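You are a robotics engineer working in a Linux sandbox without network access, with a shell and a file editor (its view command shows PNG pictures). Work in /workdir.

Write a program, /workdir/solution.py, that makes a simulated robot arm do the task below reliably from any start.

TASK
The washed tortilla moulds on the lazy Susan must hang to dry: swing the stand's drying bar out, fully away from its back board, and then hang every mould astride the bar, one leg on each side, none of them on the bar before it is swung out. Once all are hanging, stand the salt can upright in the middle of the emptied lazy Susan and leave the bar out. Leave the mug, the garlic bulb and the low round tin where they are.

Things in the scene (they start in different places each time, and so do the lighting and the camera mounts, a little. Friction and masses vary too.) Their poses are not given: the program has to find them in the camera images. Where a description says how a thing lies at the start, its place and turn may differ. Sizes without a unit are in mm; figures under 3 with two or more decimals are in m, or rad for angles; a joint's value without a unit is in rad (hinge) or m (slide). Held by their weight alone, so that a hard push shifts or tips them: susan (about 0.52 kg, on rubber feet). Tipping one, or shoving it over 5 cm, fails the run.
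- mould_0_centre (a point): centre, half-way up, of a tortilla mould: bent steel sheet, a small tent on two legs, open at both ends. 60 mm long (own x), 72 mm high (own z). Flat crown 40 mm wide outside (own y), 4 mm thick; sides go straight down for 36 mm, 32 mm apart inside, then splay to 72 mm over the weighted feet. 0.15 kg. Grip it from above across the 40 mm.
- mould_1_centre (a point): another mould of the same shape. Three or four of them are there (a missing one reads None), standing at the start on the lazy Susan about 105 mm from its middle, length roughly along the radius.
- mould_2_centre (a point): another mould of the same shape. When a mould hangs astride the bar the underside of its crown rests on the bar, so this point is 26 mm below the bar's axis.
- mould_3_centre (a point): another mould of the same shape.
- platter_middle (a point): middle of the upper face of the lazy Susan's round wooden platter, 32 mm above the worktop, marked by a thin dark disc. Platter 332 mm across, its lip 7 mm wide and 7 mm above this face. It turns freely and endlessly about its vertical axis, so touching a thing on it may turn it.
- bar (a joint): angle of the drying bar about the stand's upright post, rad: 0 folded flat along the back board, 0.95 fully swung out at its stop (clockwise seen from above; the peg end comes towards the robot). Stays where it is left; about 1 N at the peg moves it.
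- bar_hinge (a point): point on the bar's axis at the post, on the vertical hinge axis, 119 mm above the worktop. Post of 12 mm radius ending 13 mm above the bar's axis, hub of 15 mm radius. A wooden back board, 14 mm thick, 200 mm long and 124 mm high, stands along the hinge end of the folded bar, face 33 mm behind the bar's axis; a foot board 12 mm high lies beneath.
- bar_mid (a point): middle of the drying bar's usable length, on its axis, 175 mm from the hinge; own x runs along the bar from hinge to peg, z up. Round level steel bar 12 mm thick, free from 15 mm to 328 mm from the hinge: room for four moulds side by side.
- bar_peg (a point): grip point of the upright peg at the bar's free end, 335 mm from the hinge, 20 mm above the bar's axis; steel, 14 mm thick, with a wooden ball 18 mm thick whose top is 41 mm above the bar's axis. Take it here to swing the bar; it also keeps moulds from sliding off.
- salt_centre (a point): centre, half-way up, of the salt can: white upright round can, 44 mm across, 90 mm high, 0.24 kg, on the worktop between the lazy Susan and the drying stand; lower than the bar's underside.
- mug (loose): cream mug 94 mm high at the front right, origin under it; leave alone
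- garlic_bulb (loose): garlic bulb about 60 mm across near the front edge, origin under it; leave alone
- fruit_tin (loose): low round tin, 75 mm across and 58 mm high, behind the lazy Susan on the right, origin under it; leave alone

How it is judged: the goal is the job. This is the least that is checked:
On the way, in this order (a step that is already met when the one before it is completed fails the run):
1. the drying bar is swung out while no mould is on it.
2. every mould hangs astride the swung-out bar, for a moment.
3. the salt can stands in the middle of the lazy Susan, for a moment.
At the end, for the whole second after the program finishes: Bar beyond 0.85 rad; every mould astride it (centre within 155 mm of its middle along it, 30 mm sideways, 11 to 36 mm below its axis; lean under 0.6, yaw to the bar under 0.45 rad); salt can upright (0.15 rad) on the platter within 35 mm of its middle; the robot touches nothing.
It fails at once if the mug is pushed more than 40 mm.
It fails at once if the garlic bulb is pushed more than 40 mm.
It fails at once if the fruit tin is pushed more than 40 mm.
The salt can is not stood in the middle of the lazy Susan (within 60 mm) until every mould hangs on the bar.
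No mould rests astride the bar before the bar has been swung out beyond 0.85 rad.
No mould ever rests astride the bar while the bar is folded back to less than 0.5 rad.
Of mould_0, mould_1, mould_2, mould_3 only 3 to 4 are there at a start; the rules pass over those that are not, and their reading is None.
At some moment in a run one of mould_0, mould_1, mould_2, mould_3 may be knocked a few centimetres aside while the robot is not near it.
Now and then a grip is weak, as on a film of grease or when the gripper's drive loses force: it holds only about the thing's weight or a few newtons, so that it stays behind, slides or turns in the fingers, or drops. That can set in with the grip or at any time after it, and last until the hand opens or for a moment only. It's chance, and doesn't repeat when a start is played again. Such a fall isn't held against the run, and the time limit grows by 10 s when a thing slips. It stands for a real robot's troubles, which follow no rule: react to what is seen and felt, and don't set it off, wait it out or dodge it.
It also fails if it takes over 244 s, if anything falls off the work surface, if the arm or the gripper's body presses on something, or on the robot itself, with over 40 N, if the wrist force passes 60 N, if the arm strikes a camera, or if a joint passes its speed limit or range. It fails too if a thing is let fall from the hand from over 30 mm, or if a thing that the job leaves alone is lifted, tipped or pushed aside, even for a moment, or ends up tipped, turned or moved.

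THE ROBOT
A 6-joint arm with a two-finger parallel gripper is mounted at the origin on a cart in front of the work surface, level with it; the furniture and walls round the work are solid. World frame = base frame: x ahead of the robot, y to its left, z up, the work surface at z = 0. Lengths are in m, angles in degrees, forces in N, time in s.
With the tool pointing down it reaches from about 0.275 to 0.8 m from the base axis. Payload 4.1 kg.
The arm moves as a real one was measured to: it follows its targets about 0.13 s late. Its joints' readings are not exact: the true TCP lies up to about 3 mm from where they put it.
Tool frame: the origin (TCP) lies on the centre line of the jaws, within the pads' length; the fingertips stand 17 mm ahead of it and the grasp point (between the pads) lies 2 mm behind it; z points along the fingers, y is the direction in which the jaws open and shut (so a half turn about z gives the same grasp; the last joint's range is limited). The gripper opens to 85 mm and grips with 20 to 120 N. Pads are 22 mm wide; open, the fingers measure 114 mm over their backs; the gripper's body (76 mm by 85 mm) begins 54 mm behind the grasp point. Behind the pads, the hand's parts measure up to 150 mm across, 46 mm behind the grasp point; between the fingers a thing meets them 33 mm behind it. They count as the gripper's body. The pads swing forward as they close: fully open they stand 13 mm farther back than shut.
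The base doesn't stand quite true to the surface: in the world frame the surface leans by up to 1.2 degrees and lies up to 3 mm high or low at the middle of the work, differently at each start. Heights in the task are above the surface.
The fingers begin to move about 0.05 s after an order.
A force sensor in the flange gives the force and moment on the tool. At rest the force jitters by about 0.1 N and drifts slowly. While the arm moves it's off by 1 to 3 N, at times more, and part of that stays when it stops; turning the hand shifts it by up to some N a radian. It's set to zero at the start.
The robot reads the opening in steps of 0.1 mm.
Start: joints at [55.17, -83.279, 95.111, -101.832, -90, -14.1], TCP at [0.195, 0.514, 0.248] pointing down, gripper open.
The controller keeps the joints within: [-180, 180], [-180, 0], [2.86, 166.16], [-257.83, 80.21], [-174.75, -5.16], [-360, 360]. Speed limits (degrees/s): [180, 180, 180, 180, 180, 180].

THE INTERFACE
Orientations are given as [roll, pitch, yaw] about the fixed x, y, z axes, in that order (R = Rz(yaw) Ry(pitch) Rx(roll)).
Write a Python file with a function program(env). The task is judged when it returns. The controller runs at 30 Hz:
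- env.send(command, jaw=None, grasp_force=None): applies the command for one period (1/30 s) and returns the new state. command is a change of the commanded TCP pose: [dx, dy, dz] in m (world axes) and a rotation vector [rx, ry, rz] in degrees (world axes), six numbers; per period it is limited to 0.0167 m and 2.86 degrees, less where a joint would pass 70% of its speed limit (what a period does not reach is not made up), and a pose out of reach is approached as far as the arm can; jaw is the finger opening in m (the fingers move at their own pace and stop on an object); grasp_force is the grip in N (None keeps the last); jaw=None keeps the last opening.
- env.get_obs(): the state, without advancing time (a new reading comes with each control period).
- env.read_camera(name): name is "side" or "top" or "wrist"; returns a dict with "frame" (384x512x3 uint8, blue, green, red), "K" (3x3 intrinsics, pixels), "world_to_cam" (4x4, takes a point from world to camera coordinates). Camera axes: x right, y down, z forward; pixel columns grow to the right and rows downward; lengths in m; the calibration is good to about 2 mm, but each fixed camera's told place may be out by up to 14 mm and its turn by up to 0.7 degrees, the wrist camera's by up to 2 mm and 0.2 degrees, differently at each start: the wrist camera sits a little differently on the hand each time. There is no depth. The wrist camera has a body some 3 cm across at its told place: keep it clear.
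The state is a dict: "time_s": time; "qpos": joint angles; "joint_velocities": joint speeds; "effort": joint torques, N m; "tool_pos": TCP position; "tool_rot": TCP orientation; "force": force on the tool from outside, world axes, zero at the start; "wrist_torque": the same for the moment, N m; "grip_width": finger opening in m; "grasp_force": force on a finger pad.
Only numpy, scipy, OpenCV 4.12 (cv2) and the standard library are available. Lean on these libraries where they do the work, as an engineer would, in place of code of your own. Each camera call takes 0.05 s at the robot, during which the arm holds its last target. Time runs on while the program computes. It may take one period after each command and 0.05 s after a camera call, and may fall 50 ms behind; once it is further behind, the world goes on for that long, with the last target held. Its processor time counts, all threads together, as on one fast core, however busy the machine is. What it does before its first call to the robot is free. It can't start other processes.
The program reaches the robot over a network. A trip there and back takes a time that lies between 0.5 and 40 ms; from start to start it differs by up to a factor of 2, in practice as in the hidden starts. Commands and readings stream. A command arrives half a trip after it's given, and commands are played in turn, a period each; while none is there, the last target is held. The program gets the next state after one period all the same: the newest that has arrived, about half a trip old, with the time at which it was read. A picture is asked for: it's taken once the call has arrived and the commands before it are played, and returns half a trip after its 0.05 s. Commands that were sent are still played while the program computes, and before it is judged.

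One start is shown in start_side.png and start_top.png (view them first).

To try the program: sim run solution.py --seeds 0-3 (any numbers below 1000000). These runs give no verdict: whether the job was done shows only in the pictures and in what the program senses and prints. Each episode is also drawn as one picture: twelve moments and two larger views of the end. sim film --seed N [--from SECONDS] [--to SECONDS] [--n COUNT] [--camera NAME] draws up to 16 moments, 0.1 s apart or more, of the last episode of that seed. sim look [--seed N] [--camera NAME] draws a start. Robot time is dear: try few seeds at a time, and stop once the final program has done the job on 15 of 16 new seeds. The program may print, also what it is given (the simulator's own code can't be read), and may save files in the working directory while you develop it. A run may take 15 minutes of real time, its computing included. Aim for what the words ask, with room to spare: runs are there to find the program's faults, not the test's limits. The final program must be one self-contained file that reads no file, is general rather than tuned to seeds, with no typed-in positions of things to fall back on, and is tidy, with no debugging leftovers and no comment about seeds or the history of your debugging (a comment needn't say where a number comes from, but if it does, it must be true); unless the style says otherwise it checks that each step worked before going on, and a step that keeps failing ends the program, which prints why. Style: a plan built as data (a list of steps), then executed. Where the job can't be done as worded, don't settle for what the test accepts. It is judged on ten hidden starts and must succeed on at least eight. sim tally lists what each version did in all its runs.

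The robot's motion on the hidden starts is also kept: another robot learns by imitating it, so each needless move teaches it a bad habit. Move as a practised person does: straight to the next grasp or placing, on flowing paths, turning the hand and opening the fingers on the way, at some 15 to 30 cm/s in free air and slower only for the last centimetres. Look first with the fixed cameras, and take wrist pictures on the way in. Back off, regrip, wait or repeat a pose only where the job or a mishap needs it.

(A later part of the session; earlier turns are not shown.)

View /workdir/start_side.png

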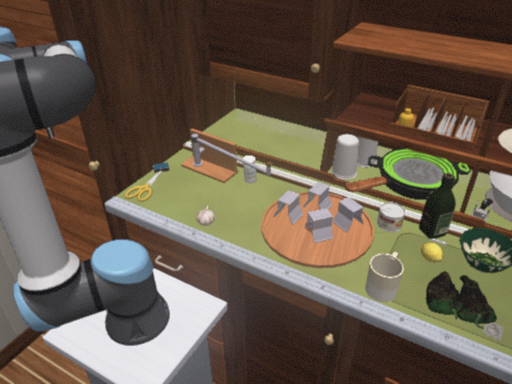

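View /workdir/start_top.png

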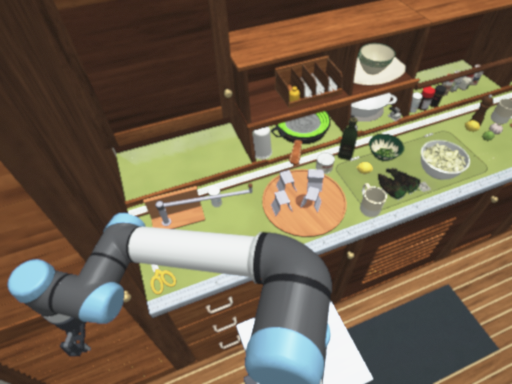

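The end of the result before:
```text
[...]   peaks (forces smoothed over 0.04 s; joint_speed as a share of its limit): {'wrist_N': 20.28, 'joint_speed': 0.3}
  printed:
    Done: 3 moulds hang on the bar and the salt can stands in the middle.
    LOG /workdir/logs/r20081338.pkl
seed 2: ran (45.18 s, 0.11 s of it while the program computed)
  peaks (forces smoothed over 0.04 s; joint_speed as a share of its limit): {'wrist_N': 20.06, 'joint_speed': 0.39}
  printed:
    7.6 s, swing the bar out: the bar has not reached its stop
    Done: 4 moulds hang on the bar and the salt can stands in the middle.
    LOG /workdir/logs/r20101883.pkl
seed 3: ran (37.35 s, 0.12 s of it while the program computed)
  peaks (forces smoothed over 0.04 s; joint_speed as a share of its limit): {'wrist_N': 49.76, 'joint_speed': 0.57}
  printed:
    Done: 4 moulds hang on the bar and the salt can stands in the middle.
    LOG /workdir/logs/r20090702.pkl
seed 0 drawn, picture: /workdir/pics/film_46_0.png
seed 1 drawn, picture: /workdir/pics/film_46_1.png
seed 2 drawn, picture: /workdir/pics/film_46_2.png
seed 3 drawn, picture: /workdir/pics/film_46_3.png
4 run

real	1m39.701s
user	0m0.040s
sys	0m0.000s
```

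```bash
cd /workdir; python3 show.py logs/r20101883.pkl | cut -c1-260 | head -40;echo; python3 show.py logs/r20090702.pkl| cut -c1-260; python3 show.py logs/r20090702.pkl p;  python3 show.py logs/r20090702.pkl 'range(2,22)'
```

View /tmp/a.png

View /tmp/p.png

View /workdir/pics/film_46_3.png

```text
0.41 find_stand #1 stand[ 0.6693  0.3453  0.119  -1.5512  0.      0.      0.051 ] q0.00 
0.44 find_platter #1 platter[ 0.4758 -0.2815  0.032   0.      0.      0.      0.    ] q0.00 
0.57 find_salt #1 salt[0.5108 0.0803 0.045  0.     0.     0.     0.    ] q0.00 
0.57 find_garlic #1 other[0.3973 0.0846 0.022  0.     0.     0.     0.    ] q0.00 
1.04 find_moulds #1 [mould0[ 0.422  -0.3305  0.0681  1.6518  0.0006 -0.001   0.    ] q0.88, mould0[ 0.4547 -0.1891  0.0687  2.3953  0.001  -0.0013  0.    ] q0.83, mould0[ 0.533  -0.3615  0.0681  0.2839  0.0023 -0.0028  0.    ] q0.74, mould0[ 0.5699 -0.2435  0.
2.59 track_stand #2 True stand[ 0.6444  0.3149  0.1171 -1.5316 -0.0042  0.0008  0.0783] q0.90
3.67 track_stand #3 True stand[ 0.6437  0.3147  0.1172 -1.5323 -0.006   0.0006  0.0812] q0.69
3.71 track #3 salt[ 0.4893  0.056   0.0436  0.0001  0.0077 -0.0062  0.    ] q0.80 
7.08 feel #3 True (array([0.3759, 0.1138, 0.1477]), array([ 3.5974, -6.1887, -0.132 ]))
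7.39 track_stand #4 False stand[ 0.6437  0.3147  0.1172 -1.5323 -0.006   0.0006  0.9657] q0.69
7.59 >> recover
7.96 recover #4 None 
8.07 track_stand #5 False stand[ 0.6437  0.3147  0.1172 -1.5323 -0.006   0.0006  0.9657] q0.69
8.31 track #5 salt[ 0.488   0.0566  0.0418  0.0005  0.0121 -0.0164  0.    ] q0.79 
9.41 feel #5 True (array([0.3723, 0.1111, 0.1505]), array([ 2.9968, -5.1608, -1.085 ]))
9.72 track_stand #6 True stand[ 0.6388  0.3134  0.1219 -1.526   0.0036 -0.0008  0.9584] q0.78
11.11 track #7 mould0[ 0.44   -0.2032  0.0656  2.4064  0.0019  0.0004  0.    ] q0.97 
11.11 find_moulds #7 [] 
11.14 track_platter #7 None platter[ 0.4629 -0.2938  0.0296  0.      0.      0.      0.    ] q0.00
12.34 take #7 None (array([0.   , 0.   , 0.019]), 0.039664, 28.946395228849724)
14.46 track_load #8 [-0.0014  0.0005  0.0166] (np.float64(0.004), np.float64(0.9))
14.46 check_grip #8 0.002 
14.49 track_stand #8 True stand[ 0.6364  0.3161  0.1236 -1.5262  0.0052 -0.0067  0.9494] q0.90
15.43 feel #8 True (array([0.5857, 0.2762, 0.1174]), array([-1.6634, -1.2885,  8.1429]))
15.59 set_down #8 [0.5846 0.2754 0.0984] 
15.74 note mould0[ 0.5854  0.2742  0.0986 -2.4756  0.0122 -0.0118  0.    ] q0.86 lean 0.02 [ 0.0662  0.0014 -0.0245]
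15.78 track_stand #9 True stand[ 0.6372  0.3163  0.1237 -1.5253  0.0046 -0.0052  0.9501] q0.75
18.35 track #10 mould0[ 0.5569 -0.2585  0.0661  0.2661  0.0093  0.0003  0.    ] q0.72 
18.38 track #10 mould0[ 0.523  -0.3753  0.0641  0.3214 -0.0058  0.0019  0.    ] q0.78 
18.38 find_moulds #10 [] 
19.38 take #10 None (array([0.   , 0.   , 0.019]), 0.039664, 28.966924392152578)
21.49 track_load #11 [-0.0004  0.0006  0.017 ] (np.float64(-0.006), np.float64(0.84))
21.49 check_grip #11 0.002 
21.52 track_stand #11 True stand[ 0.6371  0.316   0.1238 -1.525   0.0039 -0.0055  0.9503] q0.98
22.52 feel #11 True (array([0.5292, 0.2311, 0.1164]), array([-2.8319, -1.8068, 12.5837]))
22.69 set_down #11 [0.5289 0.2309 0.0974] 
22.83 note mould0[ 0.5301  0.2307  0.0971 -2.4817  0.0176 -0.0001  0.    ] q0.61 lean 0.02 [ 0.1371  0.0009 -0.0258]
22.87 track_stand #12 True stand[ 0.6374  0.3163  0.1235 -1.5246  0.0041 -0.0054  0.9505] q0.97
25.38 track #13 mould0[ 0.5228 -0.3757  0.0643  0.3205 -0.0073  0.0013  0.    ] q0.83 
25.51 find_moulds #13 [mould0[ 0.4103 -0.3452  0.0635  1.6869 -0.0047 -0.0003  0.    ] q0.68] 

0.49 find_stand #1 stand[ 0.649   0.2464  0.119  -1.5955  0.      0.      0.1275] q0.00 
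0.53 find_platter #1 platter[ 0.4539 -0.205   0.032   0.      0.      0.      0.    ] q0.00 
0.62 find_salt #1 salt[0.5039 0.032  0.045  0.     0.     0.     0.    ] q0.00 
0.62 find_garlic #1 other[0.4136 0.0372 0.022  0.     0.     0.     0.    ] q0.00 
1.09 find_moulds #1 [mould0[ 0.3724 -0.2157  0.0676  2.9165  0.0003 -0.0039  0.    ] q0.74, mould0[ 0.4741 -0.2943  0.0685 -0.0914  0.0016 -0.0036  0.    ] q0.75, mould0[ 0.487  -0.1952  0.0682  1.6244 -0.0007 -0.0012  0.    ] q0.79, mould0[ 0.4516 -0.1036  0.
2.71 track_stand #2 True stand[ 0.6463  0.2531  0.112  -1.5916 -0.0014 -0.0099  0.1236] q0.97
3.66 track_stand #3 True stand[ 0.6439  0.2553  0.1152 -1.5936 -0.0091 -0.0116  0.1283] q0.69
3.69 track #3 salt[ 0.5024  0.0395  0.042   0.0004 -0.0169 -0.0036  0.    ] q0.78 
6.99 feel #3 True (array([0.3642, 0.0709, 0.1425]), array([ 5.6544, -6.0814, -2.4468]))
7.31 track_stand #4 True stand[ 0.641   0.2544  0.1193 -1.5839  0.0037 -0.0134  0.9641] q0.96
8.19 track #5 mould0[ 0.4534 -0.0948  0.0653  1.6184 -0.0042 -0.0107  0.    ] q0.84 
8.22 track #5 mould0[ 0.4878 -0.1856  0.0662  1.64    0.0003 -0.0002  0.    ] q0.56 
8.22 find_moulds #5 [] 
8.26 track_platter #5 None platter[ 0.4577 -0.1945  0.0293  0.      0.      0.      0.    ] q0.00
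9.46 take #5 None (array([0.   , 0.   , 0.019]), 0.039812, 24.08027909696102)
11.01 track_load #6 [-0.0003  0.0014  0.0162] (np.float64(0.014), np.float64(0.97))
11.01 check_grip #6 0.002 
11.01 track_stand #6 True stand[ 0.6401  0.2549  0.1197 -1.5869  0.0022 -0.0174  0.9575] q0.94
11.91 feel #6 True (array([0.5861, 0.2179, 0.1145]), array([-0.0242, -1.4465,  0.8382]))
12.07 set_down #6 [0.5858 0.2177 0.0955] 
12.22 note mould0[ 0.586   0.2173  0.0955 -2.545   0.0225  0.0005  0.    ] q0.84 lean 0.02 [ 0.0663  0.0004 -0.0232]
12.26 track_stand #7 True stand[ 0.641   0.2553  0.1189 -1.5897 -0.0029 -0.0159  0.9542] q0.85
14.12 track #8 mould0[ 0.4887 -0.1873  0.0665  1.6342 -0.0057 -0.0049  0.    ] q0.76 
14.12 find_moulds #8 [] 
15.38 take #8 None (array([0.   , 0.   , 0.019]), 0.039812, 23.998451381921768)
17.07 track_load #9 [-0.0007  0.0013  0.0168] (np.float64(0.016), np.float64(0.74))
17.07 check_grip #9 0.002 
17.10 track_stand #9 True stand[ 0.6408  0.2555  0.1194 -1.5894 -0.0037 -0.0164  0.9545] q0.97
18.03 feel #9 True (array([0.5277, 0.1781, 0.1132]), array([-3.9756, -2.0596, 13.5562]))
18.20 set_down #9 [0.5271 0.1777 0.0942] 
18.35 note mould0[ 0.5291  0.1793  0.0938 -2.5406  0.0457  0.0163  0.    ] q0.58 lean 0.05 [ 0.1355 -0.0003 -0.0241]
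18.38 track_stand #10 True stand[ 0.6411  0.2557  0.119  -1.5892 -0.0033 -0.0163  0.9547] q1.00
20.20 track #11 mould0[ 0.3763 -0.2098  0.0625  2.9397 -0.0053 -0.003   0.    ] q0.76 
20.43 find_moulds #11 [] 
21.50 take #11 None (array([0.   , 0.   , 0.019]), 0.039664, 27.835113974288106)
23.08 track_load #12 [-0.0009  0.0004  0.0163] (np.float64(-0.014), np.float64(0.91))
23.08 check_grip #12 0.002 
23.12 track_stand #12 True stand[ 0.6409  0.2559  0.1193 -1.589  -0.0033 -0.0166  0.9531] q0.97
24.12 feel #12 True (array([0.4688, 0.1378, 0.1102]), array([-3.9154, -1.379 , 16.1744]))
24.28 set_down #12 [0.4681 0.1374 0.0912] 
24.43 note mould0[ 0.4702  0.1369  0.0929 -2.5503  0.0125 -0.0127  0.    ] q0.55 lean 0.02 [ 0.2083  0.0017 -0.024 ]
24.43 track_stand #13 False stand[ 0.6409  0.2559  0.1193 -1.589  -0.0033 -0.0166  0.9531] q0.97
26.35 track #14 mould0[ 0.4781 -0.2882  0.0642 -0.0856 -0.007  -0.0036  0.    ] q0.89 
26.48 find_moulds #14 [] 
27.62 take #14 None (array([0.   , 0.   , 0.019]), 0.039664, 28.48100546747446)
29.33 track_load #15 [-0.0005  0.0002  0.0154] (np.float64(-0.002), np.float64(0.84))
29.33 check_grip #15 0.002 
29.37 track_stand #15 True stand[ 0.6399  0.2553  0.1197 -1.588  -0.0021 -0.0167  0.9511] q0.98
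30.33 feel #15 True (array([0.4084, 0.0957, 0.1122]), array([-7.6832, -5.8598, 34.2976]))
30.50 set_down #15 [0.408  0.0954 0.0932] 
30.65 note mould0[ 0.4097  0.0957  0.0925 -2.5539  0.0451  0.0145  0.    ] q0.50 lean 0.05 [ 0.2804  0.0008 -0.0237]
30.65 track_stand #16 False stand[ 0.6399  0.2553  0.1197 -1.588  -0.0021 -0.0167  0.9511] q0.98
30.85 >> look_for_more
30.97 find_moulds #17 [] 
30.97 look_for_more #17 None 
31.45 track #18 salt[ 0.5025  0.0404  0.0421  0.0005 -0.02   -0.0077  0.    ] q0.76 
32.72 take #18 None (array([0.   , 0.   , 0.023]), 0.042476, 19.91834996966645)
34.30 track_load #19 [ 0.0011 -0.0007  0.0241] (np.float64(-0.03), np.float64(0.73))
34.30 check_grip #19 0.002 
34.80 feel #19 True (array([ 0.4569, -0.1949,  0.1053]), array([-7.1928,  5.3356, 35.8292]))
34.97 set_down #19 [ 0.4578 -0.1943  0.0823] 
35.65 track #20 salt[ 0.4568 -0.1902  0.0726  0.6032 -0.0142 -0.0011  0.    ] q0.79 
35.65 note salt[ 0.4568 -0.1902  0.0726  0.6032 -0.0142 -0.0011  0.    ] q0.79 lean 0.01 [ 0.4038  0.2628 -0.045 ]
```

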